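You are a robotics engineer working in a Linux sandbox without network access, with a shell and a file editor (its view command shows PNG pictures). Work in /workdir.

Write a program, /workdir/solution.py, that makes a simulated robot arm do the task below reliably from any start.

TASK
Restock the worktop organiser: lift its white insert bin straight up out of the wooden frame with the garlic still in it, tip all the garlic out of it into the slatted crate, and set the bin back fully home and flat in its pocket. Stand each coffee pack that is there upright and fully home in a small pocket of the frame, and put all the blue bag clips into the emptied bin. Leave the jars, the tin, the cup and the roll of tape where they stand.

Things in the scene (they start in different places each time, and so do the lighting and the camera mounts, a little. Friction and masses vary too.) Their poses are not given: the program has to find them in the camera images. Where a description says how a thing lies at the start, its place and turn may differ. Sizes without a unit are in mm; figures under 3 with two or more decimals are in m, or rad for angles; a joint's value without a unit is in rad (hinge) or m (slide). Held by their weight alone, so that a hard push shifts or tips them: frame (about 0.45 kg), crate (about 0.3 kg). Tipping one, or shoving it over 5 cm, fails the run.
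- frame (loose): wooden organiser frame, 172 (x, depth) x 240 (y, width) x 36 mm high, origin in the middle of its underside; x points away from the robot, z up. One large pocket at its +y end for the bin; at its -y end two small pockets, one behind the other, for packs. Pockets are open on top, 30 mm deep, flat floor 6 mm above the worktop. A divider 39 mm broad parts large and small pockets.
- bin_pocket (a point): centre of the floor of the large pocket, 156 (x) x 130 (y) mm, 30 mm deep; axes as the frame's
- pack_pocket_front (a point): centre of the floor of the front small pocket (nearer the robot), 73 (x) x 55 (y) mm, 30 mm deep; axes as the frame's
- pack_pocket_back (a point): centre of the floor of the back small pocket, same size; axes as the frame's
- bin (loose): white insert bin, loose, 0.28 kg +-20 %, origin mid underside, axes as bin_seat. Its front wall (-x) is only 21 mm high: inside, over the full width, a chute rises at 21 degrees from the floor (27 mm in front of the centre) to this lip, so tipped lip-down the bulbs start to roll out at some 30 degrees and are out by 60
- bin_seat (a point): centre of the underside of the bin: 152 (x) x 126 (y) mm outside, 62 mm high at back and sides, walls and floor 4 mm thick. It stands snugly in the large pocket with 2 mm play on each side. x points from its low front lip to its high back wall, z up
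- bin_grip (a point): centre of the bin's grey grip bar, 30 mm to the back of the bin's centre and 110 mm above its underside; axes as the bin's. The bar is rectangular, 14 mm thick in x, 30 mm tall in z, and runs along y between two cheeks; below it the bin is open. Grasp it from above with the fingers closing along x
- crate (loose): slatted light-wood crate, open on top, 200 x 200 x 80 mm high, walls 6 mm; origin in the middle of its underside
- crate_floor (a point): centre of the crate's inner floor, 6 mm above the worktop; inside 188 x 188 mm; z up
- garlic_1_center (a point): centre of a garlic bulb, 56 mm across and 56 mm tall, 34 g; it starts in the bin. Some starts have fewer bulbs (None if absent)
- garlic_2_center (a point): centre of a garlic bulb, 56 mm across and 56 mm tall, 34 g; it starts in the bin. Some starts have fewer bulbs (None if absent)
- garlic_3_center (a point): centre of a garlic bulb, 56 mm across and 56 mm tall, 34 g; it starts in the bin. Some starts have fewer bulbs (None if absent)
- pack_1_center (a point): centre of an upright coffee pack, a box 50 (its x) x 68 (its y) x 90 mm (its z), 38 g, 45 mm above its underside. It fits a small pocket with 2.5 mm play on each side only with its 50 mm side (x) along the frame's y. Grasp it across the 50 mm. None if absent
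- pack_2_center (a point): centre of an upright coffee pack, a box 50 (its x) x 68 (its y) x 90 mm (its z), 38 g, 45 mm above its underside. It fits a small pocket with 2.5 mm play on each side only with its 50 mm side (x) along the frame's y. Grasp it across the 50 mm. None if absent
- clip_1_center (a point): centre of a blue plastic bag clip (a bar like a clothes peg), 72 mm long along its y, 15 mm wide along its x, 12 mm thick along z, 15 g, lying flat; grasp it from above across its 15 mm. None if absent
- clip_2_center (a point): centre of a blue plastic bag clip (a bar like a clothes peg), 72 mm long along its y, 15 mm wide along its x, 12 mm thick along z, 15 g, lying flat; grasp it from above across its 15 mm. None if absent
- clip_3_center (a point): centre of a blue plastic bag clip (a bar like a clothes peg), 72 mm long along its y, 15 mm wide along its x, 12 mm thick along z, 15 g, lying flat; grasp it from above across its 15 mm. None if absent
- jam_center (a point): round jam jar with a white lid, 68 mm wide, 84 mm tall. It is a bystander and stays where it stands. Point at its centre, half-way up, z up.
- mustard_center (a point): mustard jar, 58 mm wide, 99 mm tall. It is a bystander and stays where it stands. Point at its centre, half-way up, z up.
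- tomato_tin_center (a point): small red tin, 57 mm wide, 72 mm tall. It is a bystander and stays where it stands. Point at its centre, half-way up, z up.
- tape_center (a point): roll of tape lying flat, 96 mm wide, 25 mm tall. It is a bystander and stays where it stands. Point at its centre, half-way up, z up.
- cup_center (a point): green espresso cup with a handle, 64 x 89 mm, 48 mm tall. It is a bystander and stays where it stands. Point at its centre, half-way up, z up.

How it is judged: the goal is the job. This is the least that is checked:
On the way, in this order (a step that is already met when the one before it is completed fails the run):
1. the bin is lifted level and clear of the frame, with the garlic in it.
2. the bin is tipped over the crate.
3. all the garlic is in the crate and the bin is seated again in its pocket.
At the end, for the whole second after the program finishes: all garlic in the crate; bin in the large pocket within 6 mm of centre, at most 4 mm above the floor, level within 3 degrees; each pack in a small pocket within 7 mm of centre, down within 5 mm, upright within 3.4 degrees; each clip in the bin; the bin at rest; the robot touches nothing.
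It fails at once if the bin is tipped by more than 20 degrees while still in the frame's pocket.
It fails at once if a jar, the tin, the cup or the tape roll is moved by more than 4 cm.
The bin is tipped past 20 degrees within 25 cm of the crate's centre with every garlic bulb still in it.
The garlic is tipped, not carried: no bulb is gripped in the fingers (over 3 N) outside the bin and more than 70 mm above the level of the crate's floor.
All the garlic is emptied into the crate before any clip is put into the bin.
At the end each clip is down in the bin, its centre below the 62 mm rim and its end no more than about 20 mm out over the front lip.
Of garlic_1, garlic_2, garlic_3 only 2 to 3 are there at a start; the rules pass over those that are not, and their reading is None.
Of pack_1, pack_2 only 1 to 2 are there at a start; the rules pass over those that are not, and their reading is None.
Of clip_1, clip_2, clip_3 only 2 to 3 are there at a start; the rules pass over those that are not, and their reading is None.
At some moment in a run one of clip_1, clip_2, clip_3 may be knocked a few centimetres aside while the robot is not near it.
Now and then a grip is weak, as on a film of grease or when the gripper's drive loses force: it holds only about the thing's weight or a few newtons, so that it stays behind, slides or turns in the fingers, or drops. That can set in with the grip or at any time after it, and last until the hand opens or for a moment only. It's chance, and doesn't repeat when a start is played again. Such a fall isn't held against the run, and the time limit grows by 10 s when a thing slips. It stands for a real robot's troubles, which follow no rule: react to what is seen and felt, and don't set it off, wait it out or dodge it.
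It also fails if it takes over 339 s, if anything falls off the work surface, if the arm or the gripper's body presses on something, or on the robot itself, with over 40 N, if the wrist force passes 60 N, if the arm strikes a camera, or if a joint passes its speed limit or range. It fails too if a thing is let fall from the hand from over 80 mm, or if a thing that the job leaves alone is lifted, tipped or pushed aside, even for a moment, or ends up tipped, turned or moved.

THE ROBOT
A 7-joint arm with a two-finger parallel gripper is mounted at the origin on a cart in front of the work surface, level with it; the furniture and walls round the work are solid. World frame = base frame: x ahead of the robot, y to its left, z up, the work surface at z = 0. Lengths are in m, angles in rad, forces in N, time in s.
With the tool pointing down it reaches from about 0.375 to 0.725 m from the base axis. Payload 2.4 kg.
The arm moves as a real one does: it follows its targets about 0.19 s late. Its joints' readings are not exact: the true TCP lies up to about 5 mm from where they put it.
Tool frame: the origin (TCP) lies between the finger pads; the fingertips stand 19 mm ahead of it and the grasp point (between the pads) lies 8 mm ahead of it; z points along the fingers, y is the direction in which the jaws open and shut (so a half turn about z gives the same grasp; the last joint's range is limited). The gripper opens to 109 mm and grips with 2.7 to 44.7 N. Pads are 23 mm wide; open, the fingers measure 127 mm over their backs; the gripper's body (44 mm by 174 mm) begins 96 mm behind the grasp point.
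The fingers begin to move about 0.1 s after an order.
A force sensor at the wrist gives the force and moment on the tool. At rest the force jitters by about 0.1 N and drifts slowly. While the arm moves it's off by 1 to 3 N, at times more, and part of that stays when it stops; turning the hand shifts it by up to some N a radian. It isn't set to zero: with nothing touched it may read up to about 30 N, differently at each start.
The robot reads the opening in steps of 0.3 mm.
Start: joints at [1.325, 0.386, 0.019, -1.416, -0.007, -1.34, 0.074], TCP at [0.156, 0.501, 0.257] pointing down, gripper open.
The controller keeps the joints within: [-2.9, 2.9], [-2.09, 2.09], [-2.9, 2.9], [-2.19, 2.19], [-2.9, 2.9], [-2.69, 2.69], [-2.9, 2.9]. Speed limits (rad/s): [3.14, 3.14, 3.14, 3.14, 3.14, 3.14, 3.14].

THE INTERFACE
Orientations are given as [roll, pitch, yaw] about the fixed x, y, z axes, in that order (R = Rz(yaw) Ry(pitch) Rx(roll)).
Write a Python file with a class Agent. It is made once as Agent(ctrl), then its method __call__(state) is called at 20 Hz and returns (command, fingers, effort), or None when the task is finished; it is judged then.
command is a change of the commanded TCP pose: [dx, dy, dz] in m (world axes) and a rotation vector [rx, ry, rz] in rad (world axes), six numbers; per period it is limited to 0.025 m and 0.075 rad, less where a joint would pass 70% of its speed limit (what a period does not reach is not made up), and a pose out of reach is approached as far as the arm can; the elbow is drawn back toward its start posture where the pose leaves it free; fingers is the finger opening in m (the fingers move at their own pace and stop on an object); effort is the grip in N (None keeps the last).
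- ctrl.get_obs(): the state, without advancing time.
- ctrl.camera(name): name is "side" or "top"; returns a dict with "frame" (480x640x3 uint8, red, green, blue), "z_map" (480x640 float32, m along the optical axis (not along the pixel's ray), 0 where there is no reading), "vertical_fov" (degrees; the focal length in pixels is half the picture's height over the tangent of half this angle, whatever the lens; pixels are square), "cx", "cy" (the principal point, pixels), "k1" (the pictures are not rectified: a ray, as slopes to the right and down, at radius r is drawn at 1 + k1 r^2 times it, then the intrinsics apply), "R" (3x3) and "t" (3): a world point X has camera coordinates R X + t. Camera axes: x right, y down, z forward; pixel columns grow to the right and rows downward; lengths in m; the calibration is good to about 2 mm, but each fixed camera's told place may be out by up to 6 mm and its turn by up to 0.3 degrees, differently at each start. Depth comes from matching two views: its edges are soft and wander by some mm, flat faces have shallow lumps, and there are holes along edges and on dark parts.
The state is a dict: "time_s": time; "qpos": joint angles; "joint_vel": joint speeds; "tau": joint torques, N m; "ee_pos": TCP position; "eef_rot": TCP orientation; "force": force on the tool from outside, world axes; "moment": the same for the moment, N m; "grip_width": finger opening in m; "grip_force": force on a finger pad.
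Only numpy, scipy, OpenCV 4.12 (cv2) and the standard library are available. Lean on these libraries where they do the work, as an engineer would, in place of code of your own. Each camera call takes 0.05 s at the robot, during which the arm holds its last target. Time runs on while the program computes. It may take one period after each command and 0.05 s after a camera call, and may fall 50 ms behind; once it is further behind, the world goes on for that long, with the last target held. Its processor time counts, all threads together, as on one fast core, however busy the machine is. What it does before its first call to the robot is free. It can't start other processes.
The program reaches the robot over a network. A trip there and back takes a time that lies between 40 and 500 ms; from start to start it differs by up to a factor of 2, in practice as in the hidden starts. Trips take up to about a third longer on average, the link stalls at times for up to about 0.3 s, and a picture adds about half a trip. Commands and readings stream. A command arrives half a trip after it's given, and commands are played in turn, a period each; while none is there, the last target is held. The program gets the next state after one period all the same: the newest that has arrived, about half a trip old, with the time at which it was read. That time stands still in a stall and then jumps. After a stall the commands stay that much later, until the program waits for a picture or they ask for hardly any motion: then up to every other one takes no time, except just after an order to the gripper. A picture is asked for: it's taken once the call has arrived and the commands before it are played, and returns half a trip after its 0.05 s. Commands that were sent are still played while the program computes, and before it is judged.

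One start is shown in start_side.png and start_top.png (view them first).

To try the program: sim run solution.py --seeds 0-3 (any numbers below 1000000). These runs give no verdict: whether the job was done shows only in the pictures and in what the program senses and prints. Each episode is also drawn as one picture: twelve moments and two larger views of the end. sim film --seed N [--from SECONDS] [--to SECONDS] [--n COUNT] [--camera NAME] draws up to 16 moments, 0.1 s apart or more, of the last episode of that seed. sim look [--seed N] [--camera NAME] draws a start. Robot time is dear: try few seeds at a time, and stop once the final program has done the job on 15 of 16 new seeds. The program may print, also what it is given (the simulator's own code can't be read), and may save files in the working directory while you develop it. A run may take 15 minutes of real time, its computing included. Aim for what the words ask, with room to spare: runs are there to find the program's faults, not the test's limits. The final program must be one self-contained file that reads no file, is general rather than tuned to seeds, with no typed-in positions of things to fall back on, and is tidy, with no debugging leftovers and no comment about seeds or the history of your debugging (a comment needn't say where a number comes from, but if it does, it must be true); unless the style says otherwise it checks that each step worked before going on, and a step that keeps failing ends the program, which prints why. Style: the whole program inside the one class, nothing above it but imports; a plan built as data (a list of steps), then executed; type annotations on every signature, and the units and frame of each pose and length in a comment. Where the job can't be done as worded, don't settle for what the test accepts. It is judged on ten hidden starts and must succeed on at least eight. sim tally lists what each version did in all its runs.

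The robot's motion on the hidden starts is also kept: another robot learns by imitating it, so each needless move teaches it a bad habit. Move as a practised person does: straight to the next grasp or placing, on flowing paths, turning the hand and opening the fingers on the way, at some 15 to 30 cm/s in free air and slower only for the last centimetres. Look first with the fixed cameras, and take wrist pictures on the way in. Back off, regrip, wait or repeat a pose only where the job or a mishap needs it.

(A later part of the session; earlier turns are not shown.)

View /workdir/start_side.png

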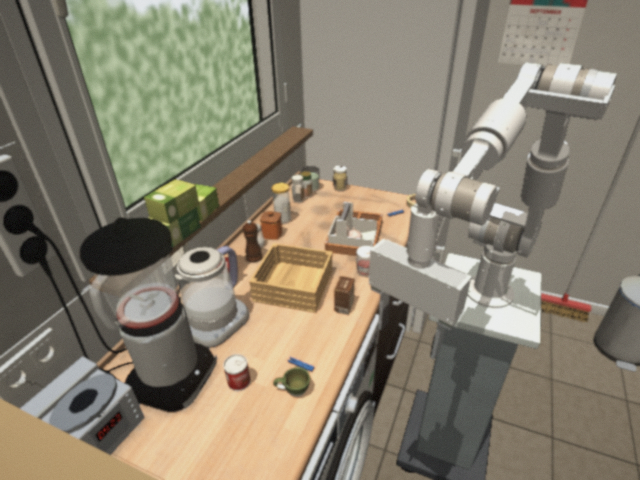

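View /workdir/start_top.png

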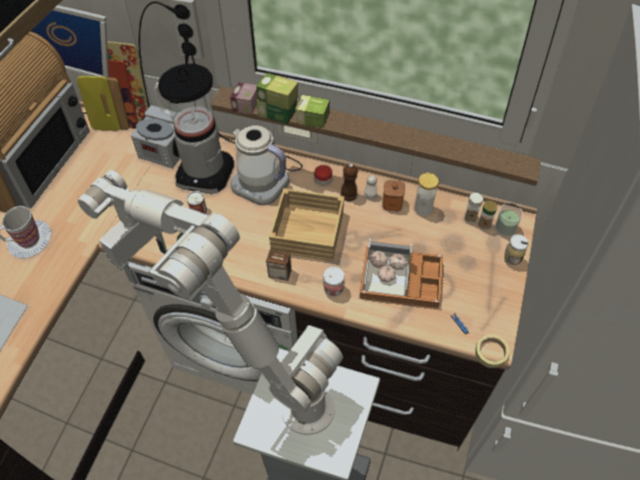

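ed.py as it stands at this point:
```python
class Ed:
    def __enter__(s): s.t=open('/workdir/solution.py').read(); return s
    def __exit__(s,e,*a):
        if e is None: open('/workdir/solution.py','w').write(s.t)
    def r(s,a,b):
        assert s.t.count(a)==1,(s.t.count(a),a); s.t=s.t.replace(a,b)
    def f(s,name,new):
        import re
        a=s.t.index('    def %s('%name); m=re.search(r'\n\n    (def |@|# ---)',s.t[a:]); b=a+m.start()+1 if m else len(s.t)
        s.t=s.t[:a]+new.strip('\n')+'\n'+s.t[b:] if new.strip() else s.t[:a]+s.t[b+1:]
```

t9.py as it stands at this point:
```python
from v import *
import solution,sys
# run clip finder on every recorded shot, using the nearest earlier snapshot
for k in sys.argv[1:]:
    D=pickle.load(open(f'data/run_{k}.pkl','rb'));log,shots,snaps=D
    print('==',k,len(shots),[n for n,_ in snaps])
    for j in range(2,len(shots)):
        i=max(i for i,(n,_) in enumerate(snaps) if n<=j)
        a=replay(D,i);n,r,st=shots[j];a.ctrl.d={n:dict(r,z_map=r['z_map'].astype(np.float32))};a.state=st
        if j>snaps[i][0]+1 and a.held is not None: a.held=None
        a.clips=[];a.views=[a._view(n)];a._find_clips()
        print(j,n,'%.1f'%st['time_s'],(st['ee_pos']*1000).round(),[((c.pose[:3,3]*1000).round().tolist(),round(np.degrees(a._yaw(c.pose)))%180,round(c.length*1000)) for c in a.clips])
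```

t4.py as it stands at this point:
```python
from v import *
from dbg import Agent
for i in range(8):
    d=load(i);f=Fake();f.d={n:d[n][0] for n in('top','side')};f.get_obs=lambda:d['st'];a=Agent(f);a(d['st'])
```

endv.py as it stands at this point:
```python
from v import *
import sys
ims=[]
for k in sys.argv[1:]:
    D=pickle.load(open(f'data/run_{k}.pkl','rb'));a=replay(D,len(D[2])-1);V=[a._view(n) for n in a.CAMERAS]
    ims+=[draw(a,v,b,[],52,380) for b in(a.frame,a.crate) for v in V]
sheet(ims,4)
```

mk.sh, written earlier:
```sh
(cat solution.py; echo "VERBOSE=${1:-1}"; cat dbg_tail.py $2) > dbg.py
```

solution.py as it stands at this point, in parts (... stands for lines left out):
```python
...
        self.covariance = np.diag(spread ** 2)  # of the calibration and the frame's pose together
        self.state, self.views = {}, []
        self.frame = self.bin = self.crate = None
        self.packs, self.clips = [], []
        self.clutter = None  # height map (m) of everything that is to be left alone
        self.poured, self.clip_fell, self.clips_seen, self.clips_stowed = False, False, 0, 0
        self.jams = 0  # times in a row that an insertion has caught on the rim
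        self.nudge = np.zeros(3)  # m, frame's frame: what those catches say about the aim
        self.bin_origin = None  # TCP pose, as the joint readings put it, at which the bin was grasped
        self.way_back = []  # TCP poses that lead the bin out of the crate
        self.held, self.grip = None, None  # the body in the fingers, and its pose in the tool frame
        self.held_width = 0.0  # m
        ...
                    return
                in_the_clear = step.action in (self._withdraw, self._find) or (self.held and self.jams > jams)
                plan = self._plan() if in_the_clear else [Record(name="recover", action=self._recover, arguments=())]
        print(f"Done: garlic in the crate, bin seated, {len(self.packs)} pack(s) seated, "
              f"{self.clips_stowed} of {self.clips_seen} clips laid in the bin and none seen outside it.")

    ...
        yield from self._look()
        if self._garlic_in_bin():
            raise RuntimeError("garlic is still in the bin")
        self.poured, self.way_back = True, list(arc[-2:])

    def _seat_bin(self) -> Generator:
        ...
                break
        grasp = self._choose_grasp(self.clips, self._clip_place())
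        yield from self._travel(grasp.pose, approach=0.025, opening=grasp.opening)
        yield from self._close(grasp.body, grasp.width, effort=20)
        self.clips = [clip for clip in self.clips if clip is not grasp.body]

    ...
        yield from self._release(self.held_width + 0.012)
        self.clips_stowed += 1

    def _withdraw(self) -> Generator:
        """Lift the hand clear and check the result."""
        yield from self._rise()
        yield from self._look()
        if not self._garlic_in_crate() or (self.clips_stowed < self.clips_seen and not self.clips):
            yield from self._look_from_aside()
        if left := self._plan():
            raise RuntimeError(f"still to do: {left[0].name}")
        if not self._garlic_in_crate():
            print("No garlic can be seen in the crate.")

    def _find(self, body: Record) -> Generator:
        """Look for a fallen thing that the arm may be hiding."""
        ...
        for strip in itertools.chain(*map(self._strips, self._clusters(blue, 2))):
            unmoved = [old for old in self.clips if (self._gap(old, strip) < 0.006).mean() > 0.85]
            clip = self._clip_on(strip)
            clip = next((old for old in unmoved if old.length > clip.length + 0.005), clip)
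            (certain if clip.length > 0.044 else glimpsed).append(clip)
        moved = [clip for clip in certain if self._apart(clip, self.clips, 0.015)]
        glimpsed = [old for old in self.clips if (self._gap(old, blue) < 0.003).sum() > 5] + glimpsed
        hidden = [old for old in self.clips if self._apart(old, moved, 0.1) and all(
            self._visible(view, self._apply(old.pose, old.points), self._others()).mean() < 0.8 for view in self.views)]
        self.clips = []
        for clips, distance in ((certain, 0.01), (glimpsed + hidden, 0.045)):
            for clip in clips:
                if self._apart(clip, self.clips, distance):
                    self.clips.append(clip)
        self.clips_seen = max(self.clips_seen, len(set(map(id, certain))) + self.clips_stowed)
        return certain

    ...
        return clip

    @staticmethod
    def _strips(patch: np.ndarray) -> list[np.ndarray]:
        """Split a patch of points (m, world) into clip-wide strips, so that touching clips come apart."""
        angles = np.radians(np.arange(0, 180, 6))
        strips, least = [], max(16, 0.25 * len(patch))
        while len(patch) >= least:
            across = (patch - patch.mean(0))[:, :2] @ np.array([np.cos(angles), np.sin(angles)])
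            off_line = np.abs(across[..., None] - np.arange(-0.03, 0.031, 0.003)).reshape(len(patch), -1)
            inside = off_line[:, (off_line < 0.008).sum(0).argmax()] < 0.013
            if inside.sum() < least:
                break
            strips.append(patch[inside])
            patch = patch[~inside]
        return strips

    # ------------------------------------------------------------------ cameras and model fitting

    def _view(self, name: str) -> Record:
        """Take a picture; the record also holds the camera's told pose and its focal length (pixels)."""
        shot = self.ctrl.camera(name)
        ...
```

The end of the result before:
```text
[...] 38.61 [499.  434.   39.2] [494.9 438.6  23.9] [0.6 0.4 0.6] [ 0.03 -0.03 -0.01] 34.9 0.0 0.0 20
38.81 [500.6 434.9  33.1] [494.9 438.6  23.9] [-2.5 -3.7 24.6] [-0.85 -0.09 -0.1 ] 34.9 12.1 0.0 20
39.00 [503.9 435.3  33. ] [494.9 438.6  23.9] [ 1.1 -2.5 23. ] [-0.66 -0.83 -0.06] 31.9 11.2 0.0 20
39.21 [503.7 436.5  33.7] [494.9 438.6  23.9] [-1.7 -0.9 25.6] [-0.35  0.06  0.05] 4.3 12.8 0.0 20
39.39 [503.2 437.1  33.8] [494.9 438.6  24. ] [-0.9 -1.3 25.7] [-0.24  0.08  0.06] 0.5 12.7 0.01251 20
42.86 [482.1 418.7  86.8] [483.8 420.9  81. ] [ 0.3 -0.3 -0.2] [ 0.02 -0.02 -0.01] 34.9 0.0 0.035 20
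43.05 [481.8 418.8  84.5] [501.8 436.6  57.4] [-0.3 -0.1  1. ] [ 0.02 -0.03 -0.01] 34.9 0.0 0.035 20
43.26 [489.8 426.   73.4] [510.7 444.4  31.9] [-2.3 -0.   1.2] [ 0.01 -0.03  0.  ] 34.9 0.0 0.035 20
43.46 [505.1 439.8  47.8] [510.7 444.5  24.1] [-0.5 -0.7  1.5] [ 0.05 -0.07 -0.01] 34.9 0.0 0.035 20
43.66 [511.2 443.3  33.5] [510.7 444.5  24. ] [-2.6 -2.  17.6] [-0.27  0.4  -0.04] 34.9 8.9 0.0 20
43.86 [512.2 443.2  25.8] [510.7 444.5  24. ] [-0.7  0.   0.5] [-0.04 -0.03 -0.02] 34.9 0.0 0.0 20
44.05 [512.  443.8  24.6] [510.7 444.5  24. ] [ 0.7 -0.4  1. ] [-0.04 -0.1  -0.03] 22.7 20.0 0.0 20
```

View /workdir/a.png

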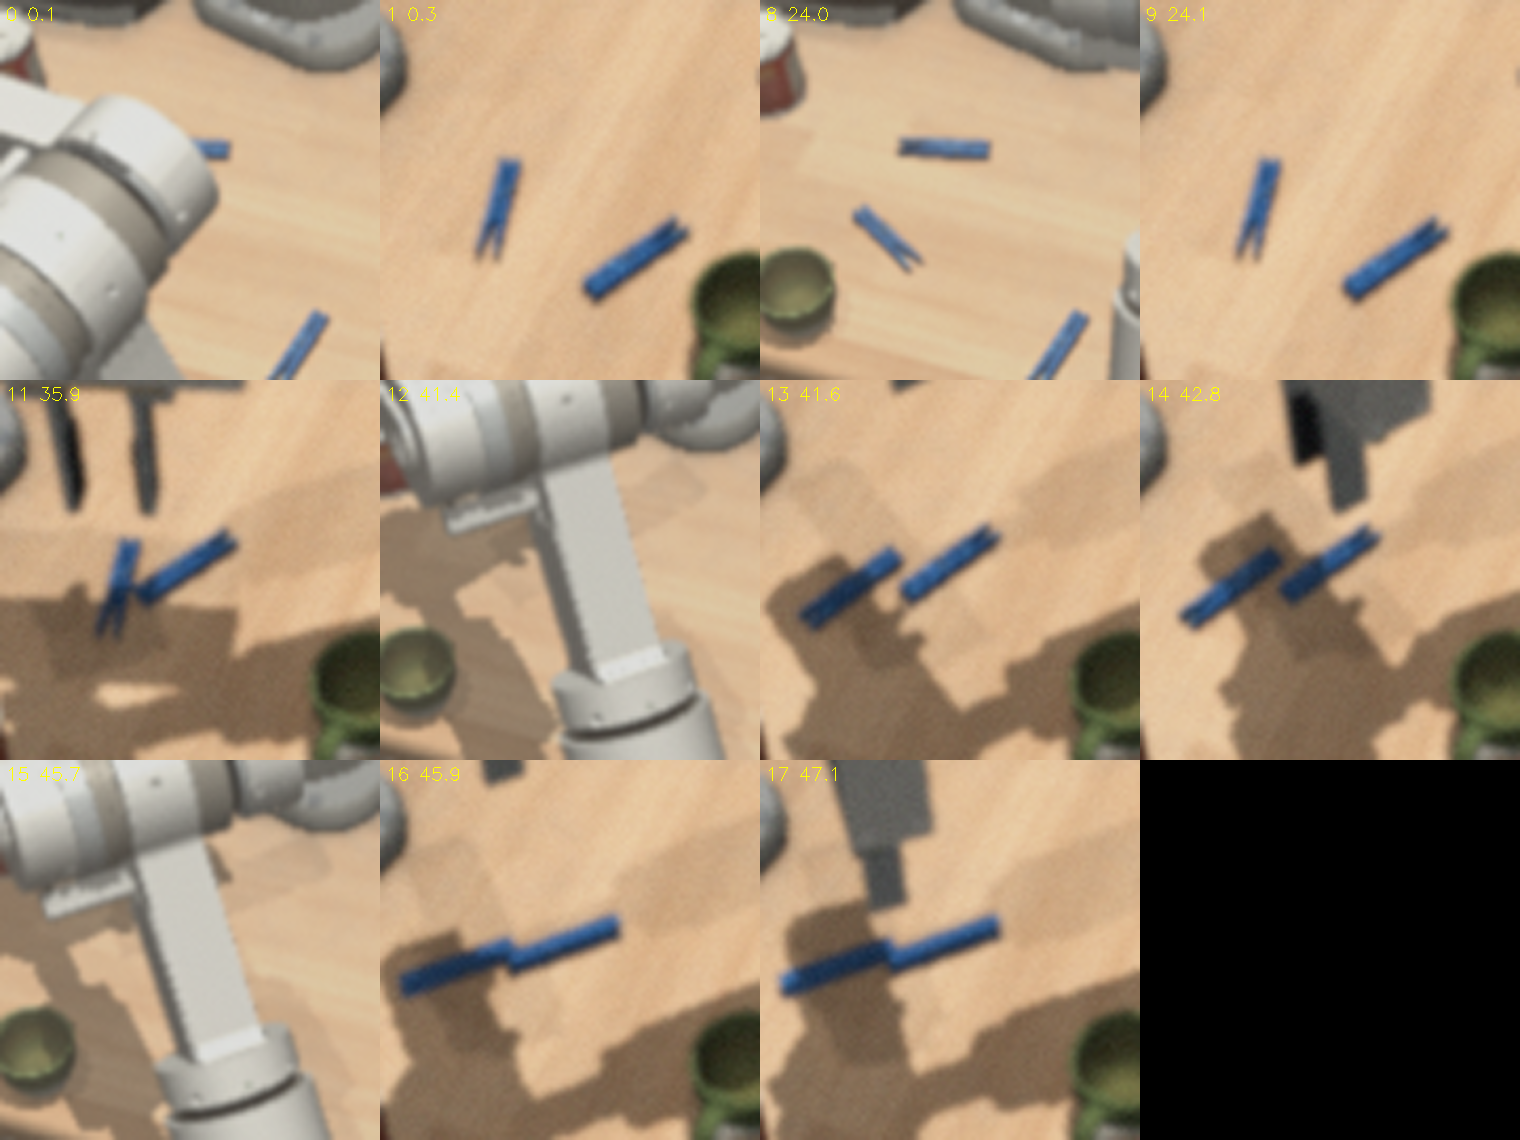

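```bash
cd /workdir && cat > e15.py <<'EOF'
from ed import Ed
with Ed() as e:
    e.f('_strips','''
    def _strips(patch: np.ndarray) -> list[np.ndarray]:
        """A patch of points (m, world) as one clip's or, if no one clip covers it, as the two that cover it best."""
        if len(patch) < 16:
            return []
        flat = patch[:, 0] + 1j * patch[:, 1]
        centres = np.r_[flat.mean(), flat[::1 + len(flat) // 40]]
        turns = np.exp(1j * np.radians(np.arange(0, 180, 7.5)))
        local = ((flat - centres[:, None]) * turns[:, None, None]).reshape(-1, len(flat))
        off_axis = np.hypot((np.abs(local.real) - 0.027).clip(0), local.imag)  # m, for each trial clip and point
        if (off_axis < 0.012).mean(1).max() > 0.93:
            return [patch]
        missed = (off_axis / 0.01).clip(0, 1).astype(np.float32) ** 2
        first, second = off_axis[list(divmod((missed @ missed.T).argmin(), len(missed)))]
        strips = patch[first < np.minimum(second, 0.012)], patch[second < np.minimum(first, 0.012)]
        return [strip for strip in strips if len(strip) >= 16]
''')
    e.r("if old.length > clip.length + 0.005)","if clip.length + 0.005 < old.length < 0.072)")
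EOF
python3 e15.py; sh mk.sh 0; time OMP_NUM_THREADS=1 python3 t9.py 58878 60273 | sed 's/\.0//g' | awk '$1>9'; OMP_NUM_THREADS=1 python3 t4.py | awk '{print $(NF-1)}' | xargs; python3 endv.py 82977 59909 50179
```

View /workdir/a.png

```text
== 58878 18 [2, 4, 6, 8, 12, 15]
10 side 29.4 [373. 301.  89.] [([372, 298, 6], 83, 63), ([426, 462, 6], 151, 62), ([521, 447, 6], 16, 54)]
11 side 35.9 [521. 449.  89.] [([521, 448, 6], 16, 56), ([488, 429, 6], 152, 64)]
12 top 41.4 [495. 439. 200.] []
13 side 41.6 [495. 439. 200.] [([487, 425, 6], 155, 61), ([534, 461, 6], 157, 64)]
14 side 42.8 [482. 419.  90.] [([488, 425, 6], 155, 62), ([534, 460, 6], 157, 63)]
15 top 45.7 [510. 445. 200.] []
16 side 45.9 [510. 445. 200.] [([491, 426, 6], 135, 66), ([542, 463, 6], 135, 66)]
17 side 47.1 [517. 446.  89.] [([490, 425, 6], 136, 67), ([543, 463, 6], 135, 65)]
== 60273 26 [2, 4, 6, 8, 10, 12, 14, 17, 21, 24]
10 top 21.6 [596. 240. 182.] [([392, 340, 6], 158, 60), ([461, 385, 6], 18, 62)]
11 side 21.9 [596. 240. 181.] [([393, 340, 6], 159, 63), ([463, 379, 6], 18, 53)]
12 top 32.1 [505. -62. 218.] [([392, 340, 6], 158, 60), ([461, 385, 6], 18, 62)]
13 side 32.3 [505. -62. 218.] [([393, 340, 6], 159, 63), ([464, 379, 6], 19, 53)]
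14 top 38.8 [503. 123. 149.] [([393, 340, 6], 158, 60), ([462, 386, 6], 18, 62)]
15 side 39.1 [503. 123. 149.] [([394, 341, 6], 159, 64), ([465, 378, 6], 17, 51)]
16 side 44.3 [394. 342.  88.] [([394, 341, 6], 158, 63), ([464, 380, 6], 18, 54)]
17 top 48.4 [477. 290. 223.] [([454, 408, 6], 21, 18)]
18 side 48.7 [477. 290. 223.] [([385, 341, 6], 152, 65), ([464, 380, 6], 18, 54)]
19 side 50.9 [461. 387.  87.] [([405, 385, 6], 27, 52), ([383, 340, 6], 157, 65)]
20 top 51.1 [462. 387.  85.] [([382, 338, 6], 156, 61), ([407, 380, 6], 29, 38)]
21 top 59.1 [541. 251. 200.] [([401, 392, 6], 29, 62)]
22 side 59.4 [541. 251. 200.] [([405, 385, 6], 27, 52)]
23 side 61.1 [401. 393.  90.] [([405, 385, 6], 27, 52)]
24 top 67.1 [544. 278. 200.] []
25 side 67.3 [545. 277. 200.] []
2 2 3 3 3 3 2 3

real	0m2.334s
user	0m2.103s
sys	0m0.219s
```

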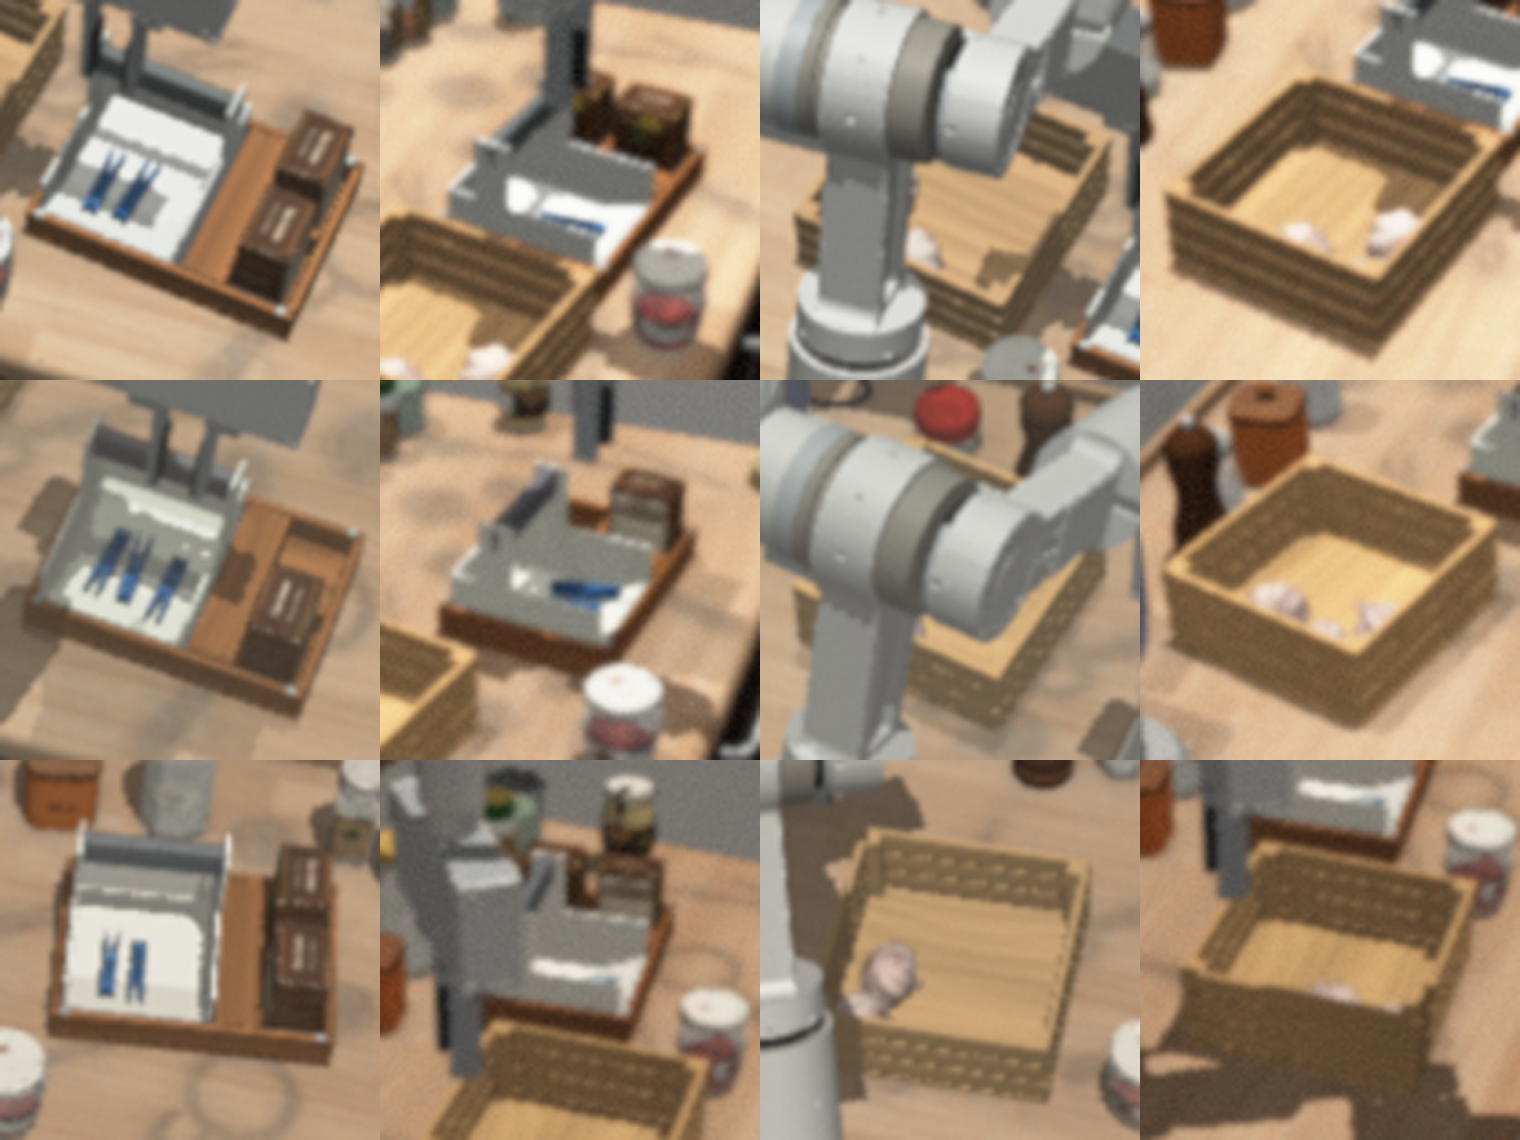

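```bash
cd /workdir && cat > e16.py <<'EOF'
from ed import Ed
with Ed() as e:
    e.r("self._close(grasp.body, grasp.width, effort=20)","self._close(grasp.body, grasp.width, effort=14)")
    e.r('''        self.poured, self.way_back = True''','''        if not self._garlic_in_crate():
            print("The bin is empty, but no garlic can be seen in the crate.")
        self.poured, self.way_back = True''')
    e.f('_withdraw','''
    def _withdraw(self) -> Generator:
        """Lift the hand clear and check the result."""
        yield from self._rise()
        yield from self._look()
        if self.clips_stowed < self.clips_seen and not self.clips:
            yield from self._look_from_aside()
        if left := self._plan():
            raise RuntimeError(f"still to do: {left[0].name}")
''')
    e.r("Done: garlic in the crate, bin seated,","Done: bin emptied and seated,")
    e.r('''        self.clips = []
        for clips, distance in ((certain, 0.01), (glimpsed + hidden, 0.045)):
            for clip in clips:
                if self._apart(clip, self.clips, distance):
                    self.clips.append(clip)
        self.clips_seen = max(self.clips_seen, len(set(map(id, certain))) + self.clips_stowed)
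''','''        self.clips = [clip for index, clip in enumerate(certain) if self._apart(clip, certain[:index], 0.01)]
        self.clips_seen = max(self.clips_seen, len(self.clips) + self.clips_stowed)
        for clip in glimpsed + hidden:
            if self._apart(clip, self.clips, 0.045):
                self.clips.append(clip)
''')
EOF
python3 e16.py; sh mk.sh 0; sed -n 1,480p solution.py
```

```text
import itertools
from collections import Counter
from types import SimpleNamespace as Record
from typing import Any, Callable, Generator, Optional, Sequence

import cv2
import numpy as np
from scipy import ndimage
from scipy.interpolate import interp1d
from scipy.spatial import cKDTree
from scipy.spatial.distance import cdist
from scipy.spatial.transform import Rotation


class Agent:
    """Restocks the organiser: pours the garlic into the crate, reseats the bin, stows packs and clips.

    Units are m, rad, N and s unless a comment says otherwise. A "pose" is a 4x4 matrix from a thing's
    own frame to the world (robot base) frame. A "tool vector" is [x, y, z, roll, pitch, yaw] of the TCP
    in the world frame, with the yaw unwrapped.

    Depth finds things roughly. Box models are then fitted to the colour edges of both cameras, together
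    with the hand, which also refines the camera mounts and the offsets of the joint readings.
    """

    # Arm: shoulder point (m, world), offset after each joint (m, that joint's frame), joint axes.
    SHOULDER = (0.0, 0.0, 0.2257)
    LINKS = ((0, 0.0637, 0), (0, 0, 0.4676), (0, -0.0632, 0), (0, 0, 0.356), (0, -0.0361, 0), (0, 0, 0.3195),
             (0, 0, 0))
    START_JOINTS = (1.325, 0.386, 0.019, -1.416, -0.007, -1.34, 0.074)  # rad
    AXES = ((0, 0, 1), (0, 1, 0), (0, 0, 1), (0, -1, 0), (0, 0, 1), (0, -1, 0), (0, 0, 1))

    # Shapes as boxes (x0, x1, y0, y1, z0, z1), in mm in each thing's own frame (the hand's: tool frame).
    SHAPES = {
        "frame": ((-86, 86, -120, 120, 0, 6), (-86, -78, -120, 120, 0, 36), (78, 86, -120, 120, 0, 36),
                  (-86, 86, 112, 120, 0, 36), (-86, 86, -120, -112, 0, 36), (-86, 86, -57, -18, 0, 36),
                  (-5, 5, -120, -18, 0, 36)),
        "bin": ((-76, 76, -63, 63, 0, 4), (-76, -72, -63, 63, 0, 21), (72, 76, -63, 63, 0, 62),
                (-75, 76, 59, 63, 0, 62), (-75, 76, -63, -59, 0, 62), (23, 37, -63, 63, 95, 125),
                (13, 47, 59, 63, 0, 127), (13, 47, -63, -59, 0, 127)),
        "crate": ((-100, 100, -100, 100, 0, 6), (-100, -94, -100, 100, 0, 80), (94, 100, -100, 100, 0, 80),
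                  (-100, 100, -100, -94, 0, 80), (-100, 100, 94, 100, 0, 80)),
        "pack": ((-23, 23, -32.3, 32.3, -44, 43.5),),  # as it shows in the pictures
        "clip": ((-7.5, 7.5, -36, 36, -6, 6),),
        "hand": ((-22, 22, -87, 87, -175.5, -95), (-11.5, 11.5, 0, 9, -88, 19), (-11.5, 11.5, -9, 0, -88, 19)),
    }
    MODEL_OPENING = 0.05  # m between the fingers of the stored hand model
    FINGERTIP, FORCE_SENSOR = 0.019, -0.195  # m ahead of the TCP
    # Points (m, tool frame) that span the bulk of the wrist.
    WRIST = tuple(itertools.product((-0.08, 0, 0.08), (-0.08, 0, 0.08), (-0.38, -0.32, -0.26)))
    BIN_POCKET = (0.0, 0.047, 0.006)  # m, frame's frame: centre of the pocket's floor
    PACK_POCKETS = ((0.0415, -0.0845, 0.051), (-0.0415, -0.0845, 0.051))  # m, frame's frame: a seated pack's centre
    FRAME_HEIGHT, POCKET_DEPTH = 0.036, 0.03  # m
    CRATE_INSIDE = 0.094  # m from the crate's centre to its walls
    BIN_GRASP = (0.03, 0.0, 0.105)  # m, bin frame: the TCP on the grip bar
    BIN_LIP = (-0.076, 0.0, 0.021)  # m, bin frame
    CLIP_PLACES = ((-0.027, 0.0, 0.033), (-0.027, 0.027, 0.033), (-0.027, -0.027, 0.033))  # m, bin frame
    # The bin's tilt (rad), its lip's lead past the crate's rim (m) and the lip's height (m, world).
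    # The lip dips into the crate, so that the garlic does not fall far; the last two stages lift it out again.
    POUR = ((0.1, 0.12, 0.13), (0.35, 0.097, 0.09), (0.62, 0.092, 0.056), (0.87, 0.075, 0.05), (1.1, 0.058, 0.054),
            (0.85, 0.065, 0.105), (0.15, 0.115, 0.135))

    CAMERAS = ("top", "side")
    AREA = ((0.25, 0.85), (-0.6, 0.7))  # m, world: x and y range that is mapped
    CELL = 0.005  # m, side of a map cell
    REACH = 0.735  # m from the base axis
    CLEAR_MATCH = 0.45  # edge score of a model that lies on its thing
    FADING = 1.3  # growth of the calibration's variance from one look to the next
    GAMMA = 2.2
    EDGE_NOISE = 0.8  # pixels
    # How far a fit may move a body: standard deviations along (m) and about (rad) its own axes.
    STANDING = (0.01, 0.01, 1e-5, 1e-5, 1e-5, 0.1)
    SEATED = (0.0007, 0.0007, 1e-5, 1e-5, 1e-5, 0.01)
    LOOSE = (0.01, 0.01, 0.01, 0.1, 0.1, 0.1)
    ON_WRIST = (0.0005, 0.0005, 0.0005, 0.002, 0.002, 0.002)
    GRIPPED = {"bin": (1e-4, 0.0003, 0.0002, 0.002, 0.001, 0.002), "pack": (1e-4, 0.0015, 0.0005, 0.004, 0.001, 0.003)}
    SLIPPED = (1e-4, 0.005, 0.005, 0.1, 0.002, 0.003)

    FAST, NEAR = 0.28, 0.12  # m/s: in free air, on the last centimetres
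    SLOW, CREEP = 0.07, 0.016  # m/s: into a pocket, past its rim
    PERIOD = 0.05  # s between commands
    BLEND = 0.4  # s over which a corner or a change of speed is spread
    TURN_RATE = 1.25  # rad/s when moving fast
    CLEARANCE = 0.028  # m above the things passed over
    HOVER = 0.07  # m above a seat; the run-up lets the joints break free of their friction before the rim
    RIM_FORCE = 2.5  # N, upward
    NUDGE = 0.0019  # m by which the aim moves off a rim that it has met
    ROOM = 0.007  # m that a grasp should leave around the hand
    # Grasps (m): the TCP's height over the thing's centre, then the width gripped and the largest sideways shift,
    # first across the narrow side and then, for tight spots, across the long one.
    GRASPS = {"pack": (0.027, (0.05, 0.012), (0.068, 0.006)), "clip": (0.018, (0.015, 0.024), (0.072, 0.009))}
    ATTEMPTS = 5  # failures of one step that end the program

    def __init__(self, ctrl: Any) -> None:
        cv2.setNumThreads(1)
        self.ctrl = ctrl
        self.models = {kind: self._model(kind) for kind in self.SHAPES}
        ticks = [np.arange(low + self.CELL / 2, high, self.CELL) for low, high in self.AREA]
        self.cell_centres = np.stack(np.meshgrid(*ticks, indexing="ij"), -1)  # m, world
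        self.lenses = {}
        # Shift (m) and turn (rad) of each camera in its own frame, then the seven joint offsets (rad).
        self.calibration, self.calibration_mean = np.zeros(19), np.zeros(19)
        spread = np.r_[np.tile(np.repeat([0.004, 0.003], 3), 2), np.full(7, 0.0025), self.STANDING]
        self.covariance = np.diag(spread ** 2)  # of the calibration and the frame's pose together
        self.state, self.views = {}, []
        self.frame = self.bin = self.crate = None
        self.packs, self.clips = [], []
        self.clutter = None  # height map (m) of everything that is to be left alone
        self.poured, self.clip_fell, self.clips_seen, self.clips_stowed = False, False, 0, 0
        self.jams = 0  # times in a row that an insertion has caught on the rim
        self.nudge = np.zeros(3)  # m, frame's frame: what those catches say about the aim
        self.bin_origin = None  # TCP pose, as the joint readings put it, at which the bin was grasped
        self.way_back = []  # TCP poses that lead the bin out of the crate
        self.held, self.grip = None, None  # the body in the fingers, and its pose in the tool frame
        self.held_width = 0.0  # m
        self.sent = self._kinematics(np.array(self.START_JOINTS))[0]  # commanded TCP pose, as the joint readings put it
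        self.opening, self.effort = 0.05, 20.0  # m, N
        self.commands = self._execute()

    def __call__(self, state: dict) -> Optional[tuple[np.ndarray, float, float]]:
        self.state = state
        return next(self.commands, None)

    # ------------------------------------------------------------------ plan

    def _plan(self) -> list[Record]:
        """The steps that are still needed, given what was last seen."""
        plan = []

        def add(name: str, action: Callable, *arguments: Any) -> None:
            plan.append(Record(name=name, action=action, arguments=arguments))

        for body in (self.bin, *self.packs):
            if body.lost:
                add(f"find the fallen {body.kind}", self._find, body)
                return plan
        if self.held is self.bin or (self.held is None and not (self.poured and self._bin_seated())):
            if self.held is None:
                add("grasp the bin", self._grasp_bin)
            if not self.poured:
                add("pour the garlic", self._pour)
            add("seat the bin", self._seat_bin)
        free = [pocket for pocket in self.PACK_POCKETS if pocket not in map(self._pocket_of, self.packs)]
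        waiting = [pack for pack in self.packs if pack is self.held]
        waiting += [pack for pack in self.packs if pack is not self.held and not self._pocket_of(pack)]
        for pack, pocket in zip(waiting, free[-len(waiting):]):
            if pack is not self.held:
                if self._toppled(pack):
                    add("stand a pack up", self._stand_up, pack)
                add("grasp a pack", self._grasp_pack, pack, pocket)
            add("seat a pack", self._seat_pack, pocket)
        if self.held is not None and self.held.kind == "clip":
            plan.clear()
            add("put a clip in the bin", self._stow_clip)
        for _ in self.clips:
            add("grasp a clip", self._grasp_clip)
            add("put a clip in the bin", self._stow_clip)
        if plan:
            add("withdraw and check", self._withdraw)
        return plan

    def _execute(self) -> Generator:
        """Run the plan, and plan anew after a failed step, until nothing is left or a step keeps failing."""
        failures = Counter()
        self._survey()
        if min(body.support for body in (self.frame, self.bin, self.crate)) < 0.4:
            print("Giving up: the frame, the bin and the crate were not all found.")
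            return
        plan = self._plan()
        while plan:
            step, jams = plan.pop(0), self.jams
            try:
                yield from step.action(*step.arguments)
                plan = plan or self._plan()
            except RuntimeError as trouble:
                failures[step.name] += 1
                print(f"{self.state['time_s']:.1f} s: '{step.name}' failed: {trouble}")
                if failures[step.name] >= self.ATTEMPTS:
                    print(f"Giving up: '{step.name}' failed {self.ATTEMPTS} times.")
                    return
                in_the_clear = step.action in (self._withdraw, self._find) or (self.held and self.jams > jams)
                plan = self._plan() if in_the_clear else [Record(name="recover", action=self._recover, arguments=())]
        print(f"Done: bin emptied and seated, {len(self.packs)} pack(s) seated, "
              f"{self.clips_stowed} of {self.clips_seen} clips laid in the bin and none seen outside it.")

    # ------------------------------------------------------------------ steps

    def _grasp_bin(self) -> Generator:
        """Take the bin by its bar, after a look that sees hand and bar together."""
        if self._tilt(self.bin.pose) > 1.25:
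            raise RuntimeError("the bin has fallen over, and its bar is out of the hand's reach")
        grasp = self._from_above(self.BIN_GRASP)
        yield from self._travel(self.bin.pose @ grasp @ self._pose((0, 0, -0.05)), approach=0.0, opening=0.05)
        yield from self._look(question=False)
        yield from self._follow([(self.bin.pose @ grasp, self.NEAR)])
        yield from self._close(self.bin, width=0.014, effort=40)
        self.bin_origin = self._kinematics(self.state["qpos"])[0]

    def _pour(self) -> Generator:
        """Lift the bin straight out, carry it to the crate and tip it; a grip that feels weak is taken afresh."""
        bearing = np.arctan2(self.crate.pose[1, 3], self.crate.pose[0, 3])
        # Tipping toward the base would straighten the wrist into a singularity, so the bin pours sideways.
        arcs = [self._pour_arc(bearing - np.radians(turn)) for turn in (72, 80, 88, 96, 64)]
        outline, heights = np.vstack([self._outline(), self.WRIST]), self._obstacles(0.02, without=self.crate)
        arc = arcs[np.argmin([self._intrusion(heights, arc, outline).clip(0).sum() for arc in arcs])]
        out = self._pose((0, 0, self.POCKET_DEPTH)) @ self.sent_true
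        route, weak = self._route(out, arc[0], depart=0.05, approach=0.0), 0
        for command in self._follow([(out, self.NEAR)] + route + [(pose, 0.18) for pose in arc[1:-2]]):
            yield command
            weak += self.state["grip_force"] < 0.3 * self.effort
            if weak > 3 and self._tilt(self.sent @ self.grip) < 0.2:
                yield from self._seat_bin()
                raise RuntimeError("the grip was too weak to tip the bin")
        yield from self._look()
        if self._garlic_in_bin():
            raise RuntimeError("garlic is still in the bin")
        if not self._garlic_in_crate():
            print("The bin is empty, but no garlic can be seen in the crate.")
        self.poured, self.way_back = True, list(arc[-2:])

    def _seat_bin(self) -> Generator:
        """Bring the bin back, levelling it on the way, and lower it into its pocket."""
        seat = self._pose(self.BIN_POCKET)
        yield from self._hover(seat)
        if self.poured and self._garlic_in_bin():
            self.poured = False
            raise RuntimeError("garlic is still in the bin")
        # Unless the cameras show that something has shifted, the aim leans toward where the bin was taken from.
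        offset = np.linalg.inv(self.frame.pose @ seat) @ self._reading_error() @ self.bin_origin @ self.grip
        turn = Rotation.from_matrix(offset[:3, :3]).as_rotvec()
        if not self.jams and np.abs(offset[:3, 3]).max() < 0.004 and np.linalg.norm(turn) < 0.025:
            self.nudge, seat = (0.5, 0.5, 0.9) * offset[:3, 3], seat @ self._pose(turn=0.5 * turn)
        yield from self._insert(seat, effort=18)
        yield from self._release(0.05)

    def _grasp_pack(self, pack: Record, pocket: Sequence[float]) -> Generator:
        """Take a pack, the way round that suits the pocket (m, frame's frame)."""
        grasp = self._choose_grasp([pack], self._pack_place(pocket))
        yield from self._travel(grasp.pose, approach=0.04, opening=grasp.opening)
        yield from self._close(pack, grasp.width, effort=20)

    def _seat_pack(self, pocket: Sequence[float]) -> Generator:
        """Lower the held pack into a pocket (m, frame's frame)."""
        home = self._nearer_way_round(self._pack_place(pocket), self.grip, self.sent)[1]
        seat = np.linalg.inv(self.frame.pose) @ home
        yield from self._hover(seat)
        yield from self._insert(seat, effort=8)
        yield from self._release(min(self.held_width + 0.02, 0.076))

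    def _stand_up(self, pack: Record) -> Generator:
        """Stand a fallen pack on a free spot; where the hand has no room for that, lay it in the open first."""
        for _ in range(2):
            grasp, width, place = self._plan_regrasp(pack)
            yield from self._travel(grasp, approach=0.06, opening=width + 0.019)
            yield from self._close(pack, width, effort=15)
            yield from self._set_down(place)
            if not self._toppled(pack):
                return
        raise RuntimeError("the pack is still not upright")

    def _grasp_clip(self) -> Generator:
        """Take the handiest loose clip, checking on the way in that it has not been knocked aside."""
        grasp = self._choose_grasp(self.clips, self._clip_place())
        yield from self._travel(self._pose((0, 0, 0.06)) @ grasp.pose, approach=0.0, opening=grasp.opening)
        self.views = []
        for name in self.CAMERAS[::1 if grasp.pose[1, 3] < 0 else -1]:  # the arm hides the left from the top camera
            self.views.append(self._view(name))
            if any(self._distance(seen.pose, grasp.body.pose) < 0.03 for seen in self._find_clips()):
                break
        grasp = self._choose_grasp(self.clips, self._clip_place())
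        yield from self._travel(grasp.pose, approach=0.025, opening=grasp.opening)
        yield from self._close(grasp.body, grasp.width, effort=14)
        self.clips = [clip for clip in self.clips if clip is not grasp.body]

    def _stow_clip(self) -> Generator:
        """Lay the held clip in the bin, in front of the bar; one held by its ends goes across the others."""
        place = self._clip_place()
        if self.held_width > 0.05:
            place = self.bin.pose @ self._pose(self.CLIP_PLACES[0]) @ self._pose((0, 0, 0.006))
        place = self._nearer_way_round(place, self.grip, self.sent)[1]
        yield from self._travel(place @ np.linalg.inv(self.grip), approach=0.04)
        yield from self._release(self.held_width + 0.012)
        self.clips_stowed += 1

    def _withdraw(self) -> Generator:
        """Lift the hand clear and check the result."""
        yield from self._rise()
        yield from self._look()
        if self.clips_stowed < self.clips_seen and not self.clips:
            yield from self._look_from_aside()
        if left := self._plan():
            raise RuntimeError(f"still to do: {left[0].name}")

    def _find(self, body: Record) -> Generator:
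        """Look for a fallen thing that the arm may be hiding."""
        yield from self._look_from_aside()
        if body.lost:
            raise RuntimeError(f"the {body.kind} is nowhere to be seen")

    def _recover(self) -> Generator:
        """After a failed step, get clear and see how things stand."""
        self.way_back = []
        if self.held is None:
            self.opening = max(self.state["grip_width"] + 0.012, self.opening)
        yield from self._rise()
        yield from self._look()
        if self.held is not None and self._badly_held():
            spot = self._free_spots(self.held)[0]
            yield from self._set_down(self._pose((*spot, 0.045), (0, 0, self._yaw(self.held.pose))))

    def _look_from_aside(self) -> Generator:
        """Swing the raised arm about its base, to uncover what it hid, and look."""
        swing = self._pose(turn=(0, 0, -0.6 if self.sent[1, 3] > 0 else 0.6))
        yield from self._travel(swing @ self.sent_true, approach=0.0)
        yield from self._look()

    def _set_down(self, place: np.ndarray) -> Generator:
        """Put the held pack down at a pose on the worktop, draw the fingers off it and look."""
        yield from self._travel(self._pose((0, 0, 0.003)) @ place @ np.linalg.inv(self.grip), approach=0.03)
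        self.held.pose, self.held.freedom = place, self._lying_flat(place)
        yield from self._release(self.held_width + 0.019)
        back = self.sent_true @ self._pose((0, 0, -0.07))
        yield from self._follow([(back, self.NEAR), (self._pose((0, 0, 0.09)) @ back, self.FAST)])
        yield from self._look()

    def _over_seat(self, seat: np.ndarray, height: float) -> np.ndarray:
        """TCP pose that holds the body at a height (m) over its seat (pose in the frame's frame)."""
        return self._pose((0, 0, height)) @ self.frame.pose @ seat @ np.linalg.inv(self.grip)

    def _hover(self, seat: np.ndarray) -> Generator:
        """Carry the held body to above its seat (pose in the frame's frame) and look; if it hangs askew, right it."""
        for _ in range(2):
            lead_in, self.way_back = self.way_back, []
            route = self._route([self.sent_true, *lead_in][-1], self._over_seat(seat, self.HOVER), 0.0, 0.0)
            yield from self._follow([(pose, self.FAST) for pose in lead_in] + route)
            yield from self._look()
            if self._badly_held():
                raise RuntimeError("the pack has shifted too far in the fingers")
            if self._tilt(self.held.pose) < 0.06 and self._distance(self.held.pose, self.frame.pose @ seat) < 0.008:
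                return

    def _insert(self, seat: np.ndarray, effort: float) -> Generator:
        """Lower the held body into its seat (pose in the frame's frame), feeling for the rim.

        The grip eases to effort (N), so that the body slides in the fingers before a jam can overload the wrist.
        """
        self.effort, firm, unloaded = effort, self.effort, self._wrench()
        aim = self._pose(self.nudge) @ seat
        lowest = max(0.0, self.FRAME_HEIGHT + 0.004 + self.FINGERTIP - self._over_seat(aim, 0.0)[2, 3])
        stages = ((self.HOVER - 0.008, self.SLOW), (self.POCKET_DEPTH + 0.007, self.SLOW),
                  (self.POCKET_DEPTH - 0.012, self.CREEP), (lowest, self.SLOW))
        path, bottom = [(self._over_seat(aim, height), speed) for height, speed in stages], self._over_seat(aim, lowest)
        free = yield from self._stream(path, (12, 12, self.RIM_FORCE))
        yield from self._settle(0.01, np.inf) if free else self._wait(0.6)
        force, moment = self._wrench() - unloaded
        if force[2] > self.RIM_FORCE * (2 if free else 0.8) and self._tool_pose()[2, 3] > bottom[2, 3] + 0.005:
            self.jams += 1
            self.nudge -= self.NUDGE * self._side_of_contact(force, moment)
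            yield from self._follow([(self._over_seat(seat, self.HOVER), self.NEAR)], np.inf)
            self.effort = firm
            raise RuntimeError(f"the {self.held.kind} caught on the pocket's rim")
        if not free:
            yield from self._follow([(bottom, self.SLOW)])
        self.jams, self.nudge = 0, np.zeros(3)
        self.held.pose, self.held.freedom = self.frame.pose @ seat, self.SEATED

    def _wrench(self) -> np.ndarray:
        """Force (N) and moment (N m) at the wrist sensor, in world axes."""
        return np.array([self.state["force"], self.state["moment"]])

    def _side_of_contact(self, force: np.ndarray, moment: np.ndarray) -> np.ndarray:
        """Unit vector (frame's frame) to where the rim bears on the held body with a force (N) and moment (N m)."""
        sensor = self._apply(self._tool_pose(), (0, 0, self.FORCE_SENSOR))
        on_line = sensor + np.cross(force, moment) / (force @ force)
        contact = on_line + force * (self.FRAME_HEIGHT - on_line[2]) / force[2]
        side = (contact - (self._tool_pose() @ self.grip)[:3, 3]) @ self.frame.pose[:3, :3] * (1, 1, 0)
        return side / np.linalg.norm(side)

    # ------------------------------------------------------------------ grasps and places

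    def _from_above(self, point: Sequence[float]) -> np.ndarray:
        """TCP pose in a thing's frame: at a point (m), pointing down, with the jaws along x."""
        return self._pose(point, np.array([1, 1, 0]) * np.pi / np.sqrt(2))

    def _pour_arc(self, heading: float) -> np.ndarray:
        """TCP poses for the stages of the pour, with the held bin's x axis at a heading (rad, world)."""
        skew = abs((heading - self._yaw(self.crate.pose) + np.pi / 4) % (np.pi / 2) - np.pi / 4)
        rim = (self.CRATE_INSIDE - self.bin.boxes[0, 1, 1] * np.sin(skew)) / np.cos(skew)
        over_crate = self._pose(self.crate.pose[:3, 3], (0, 0, heading))
        lip_to_tool = np.linalg.inv(self.grip @ self._pose(self.BIN_LIP))
        return np.array([over_crate @ self._pose((rim - lead, 0, height), (0, -tilt, 0)) @ lip_to_tool
                         for tilt, lead, height in self.POUR])

    def _turning(self, start: np.ndarray, goal: np.ndarray) -> float:
        """Yaw (rad) to turn between two TCP poses, plus a penalty if the last joint would near its limit."""
        x, y, _, _, _, yaw = self._vector(goal)
        return abs(yaw - self._vector(start)[5]) + 10 * (abs(yaw - np.arctan2(y, x)) > 2.5)

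    def _nearer_way_round(self, place: np.ndarray, grip: np.ndarray, start: np.ndarray) -> tuple[float, np.ndarray]:
        """Of a place pose and its half turn, the one with less turning (rad) from a TCP pose, for a given grip."""
        places = [place, place @ self._pose(turn=(0, 0, np.pi))]
        turning = [self._turning(start, option @ np.linalg.inv(grip)) for option in places]
        return min(turning), places[np.argmin(turning)]

    def _choose_grasp(self, bodies: Sequence[Record], place: np.ndarray) -> Record:
        """A grasp on the nearest of some bodies, cramped ones last, the way round that suits a place pose."""
        if not bodies:
            raise RuntimeError("nothing to grasp is in sight")
        grasps = [self._roomiest_grasp(body) for body in bodies]
        grasp = grasps[np.argmin([self._distance(grasp.pose, self.sent) + 2 * (grasp.cost >= self.ROOM / 2)
                                  for grasp in grasps])]
        if grasp.blocked:
            raise RuntimeError(f"there is no room for the fingers around the {grasp.body.kind}")
        options = [grasp.pose, grasp.pose @ self._pose(turn=(0, 0, np.pi))]
        turning = [self._turning(self.sent, option)
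                   + self._nearer_way_round(place, np.linalg.inv(option) @ grasp.body.pose, option)[0]
                   for option in options]
        grasp.pose = options[np.argmin(turning)]
        return grasp

    def _roomiest_grasp(self, body: Record) -> Record:
        """The first grasp (TCP pose, width and opening in m) that leaves room around the hand, or the least cramped."""
        height, *ways = self.GRASPS[body.kind]
        near = (self.clutter > 0) & (np.linalg.norm(self.cell_centres - body.pose[:2, 3], axis=-1) < 0.15)
        grasps = []
        for way, slack, share in itertools.product((0, 1), (0.02, 0.012), (0, 0.5, -0.5, 1, -1)):
            width, shift = ways[way]
            pose = body.pose @ self._pose(turn=(0, 0, way * np.pi / 2)) @ self._from_above((0, share * shift, height))
            points = self._apply(pose, self._hand(width + slack).points)
            gaps = np.min([self._gap(other, points) for other in self._standing(without=body)], axis=0)
            to_clutter = np.hypot(cdist(points[:, :2], self.cell_centres[near]),
                                  (points[:, 2:] - self.clutter[near]).clip(0)).min(1, initial=1) - self.CELL / 2
            lack, blocked = (self.ROOM - np.minimum(gaps, to_clutter)).clip(0), gaps.min() < 0.001
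            grasps.append(Record(body=body, pose=pose, width=width, opening=width + slack, blocked=blocked,
                                 cost=lack.max() + lack.mean() + way * self.ROOM / 2 + blocked))
            if not lack.any():
                break
        return grasps[np.argmin([grasp.cost for grasp in grasps])]

    def _comfortable(self, poses: np.ndarray) -> np.ndarray:
        """Which TCP poses keep the elbow within its range and the wrist well away from straight."""
        upper, fore, hand = (self.LINKS[joint][2] for joint in (1, 3, 5))
        wrist = poses[:, :3, 3] - hand * poses[:, :3, 2] - self.SHOULDER
        span, radius = np.linalg.norm(wrist, axis=1), np.linalg.norm(wrist[:, :2], axis=1)
        slope = (np.arctan2(wrist[:, 2], radius)
                 - np.arccos(np.clip((fore ** 2 + span ** 2 - upper ** 2) / (2 * fore * span), -1, 1)))
        forearm = np.c_[wrist[:, :2] * (np.cos(slope) / radius)[:, None], np.sin(slope)]
        return (span > 0.46) & (span < 0.79) & ((forearm * poses[:, :3, 2]).sum(1) < 0.85) & (poses[:, 2, 2] < -0.45)

    def _free_spots(self, pack: Record) -> list[np.ndarray]:
        """Some roomy places (x, y in m, world) for a pack, spread over the arm's middle reach, the best first."""
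        room = ndimage.distance_transform_edt(self._obstacles(0.0, without=pack) == 0).ravel() * self.CELL
        cells, spots = self.cell_centres.reshape(-1, 2), []
        merit = np.minimum(room, 0.09) - 0.03 * np.linalg.norm(cells - pack.pose[:2, 3], axis=1)
        merit[(np.abs(np.linalg.norm(cells, axis=1) - 0.53) > 0.09) | (cells[:, 0] < self.AREA[0][0] + 0.11)] = -1
        for _ in range(6):
            spots.append(cells[merit.argmax()])
            merit[np.linalg.norm(cells - spots[-1], axis=1) < 0.07] = -1
        return spots

    def _awkward(self, poses: np.ndarray, heights: np.ndarray) -> np.ndarray:
        """Which TCP poses strain the arm or bring its wrist below a height map (m)."""
        return ~self._comfortable(poses) | (self._intrusion(heights, poses, np.array(self.WRIST)).max(1) > 0)

    def _plan_regrasp(self, pack: Record) -> tuple[np.ndarray, float, np.ndarray]:
        """TCP pose, width (m) and place pose that bring a fallen pack upright, or else lay it across the reach."""
        heights, padded = (self._obstacles(margin, without=pack) for margin in (0.005, 0.04))
        spots, yaws, choices = self._free_spots(pack), np.radians(np.arange(0, 360, 30)), []
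        upright = [self._pose((*spot, 0.045), (0, 0, yaw)) for spot in spots for yaw in yaws]
        lying, next_grasps = [], []
        for spot, side, quarter in itertools.product(spots, (1, -1), range(4)):
            across = self._pose((*spot, (0.034, 0.025)[quarter % 2]), (0, 0, np.arctan2(spot[1], spot[0])))
            slant = self._pose(turn=(side * np.pi / 4, 0, 0))
            lying.append(across @ slant @ slant @ self._pose(turn=(0, 0, quarter * np.pi / 2)))
            next_grasps.append(across @ slant @ self._from_above((0, 0, 0.015)))
        places, next_grasps = np.array(upright + lying), np.array(next_grasps)
        penalties = 40 * self._intrusion(heights, places, pack.points).clip(0).sum(1)
        penalties[len(upright):] += (5 + 100 * self._awkward(next_grasps, padded)
                                     + 40 * self._intrusion(heights, next_grasps, self._outline()).clip(0).sum(1))
        for axis, sign, lean in itertools.product(range(3), (1, -1), np.radians((0, 30, -30, 45, -45))):
```

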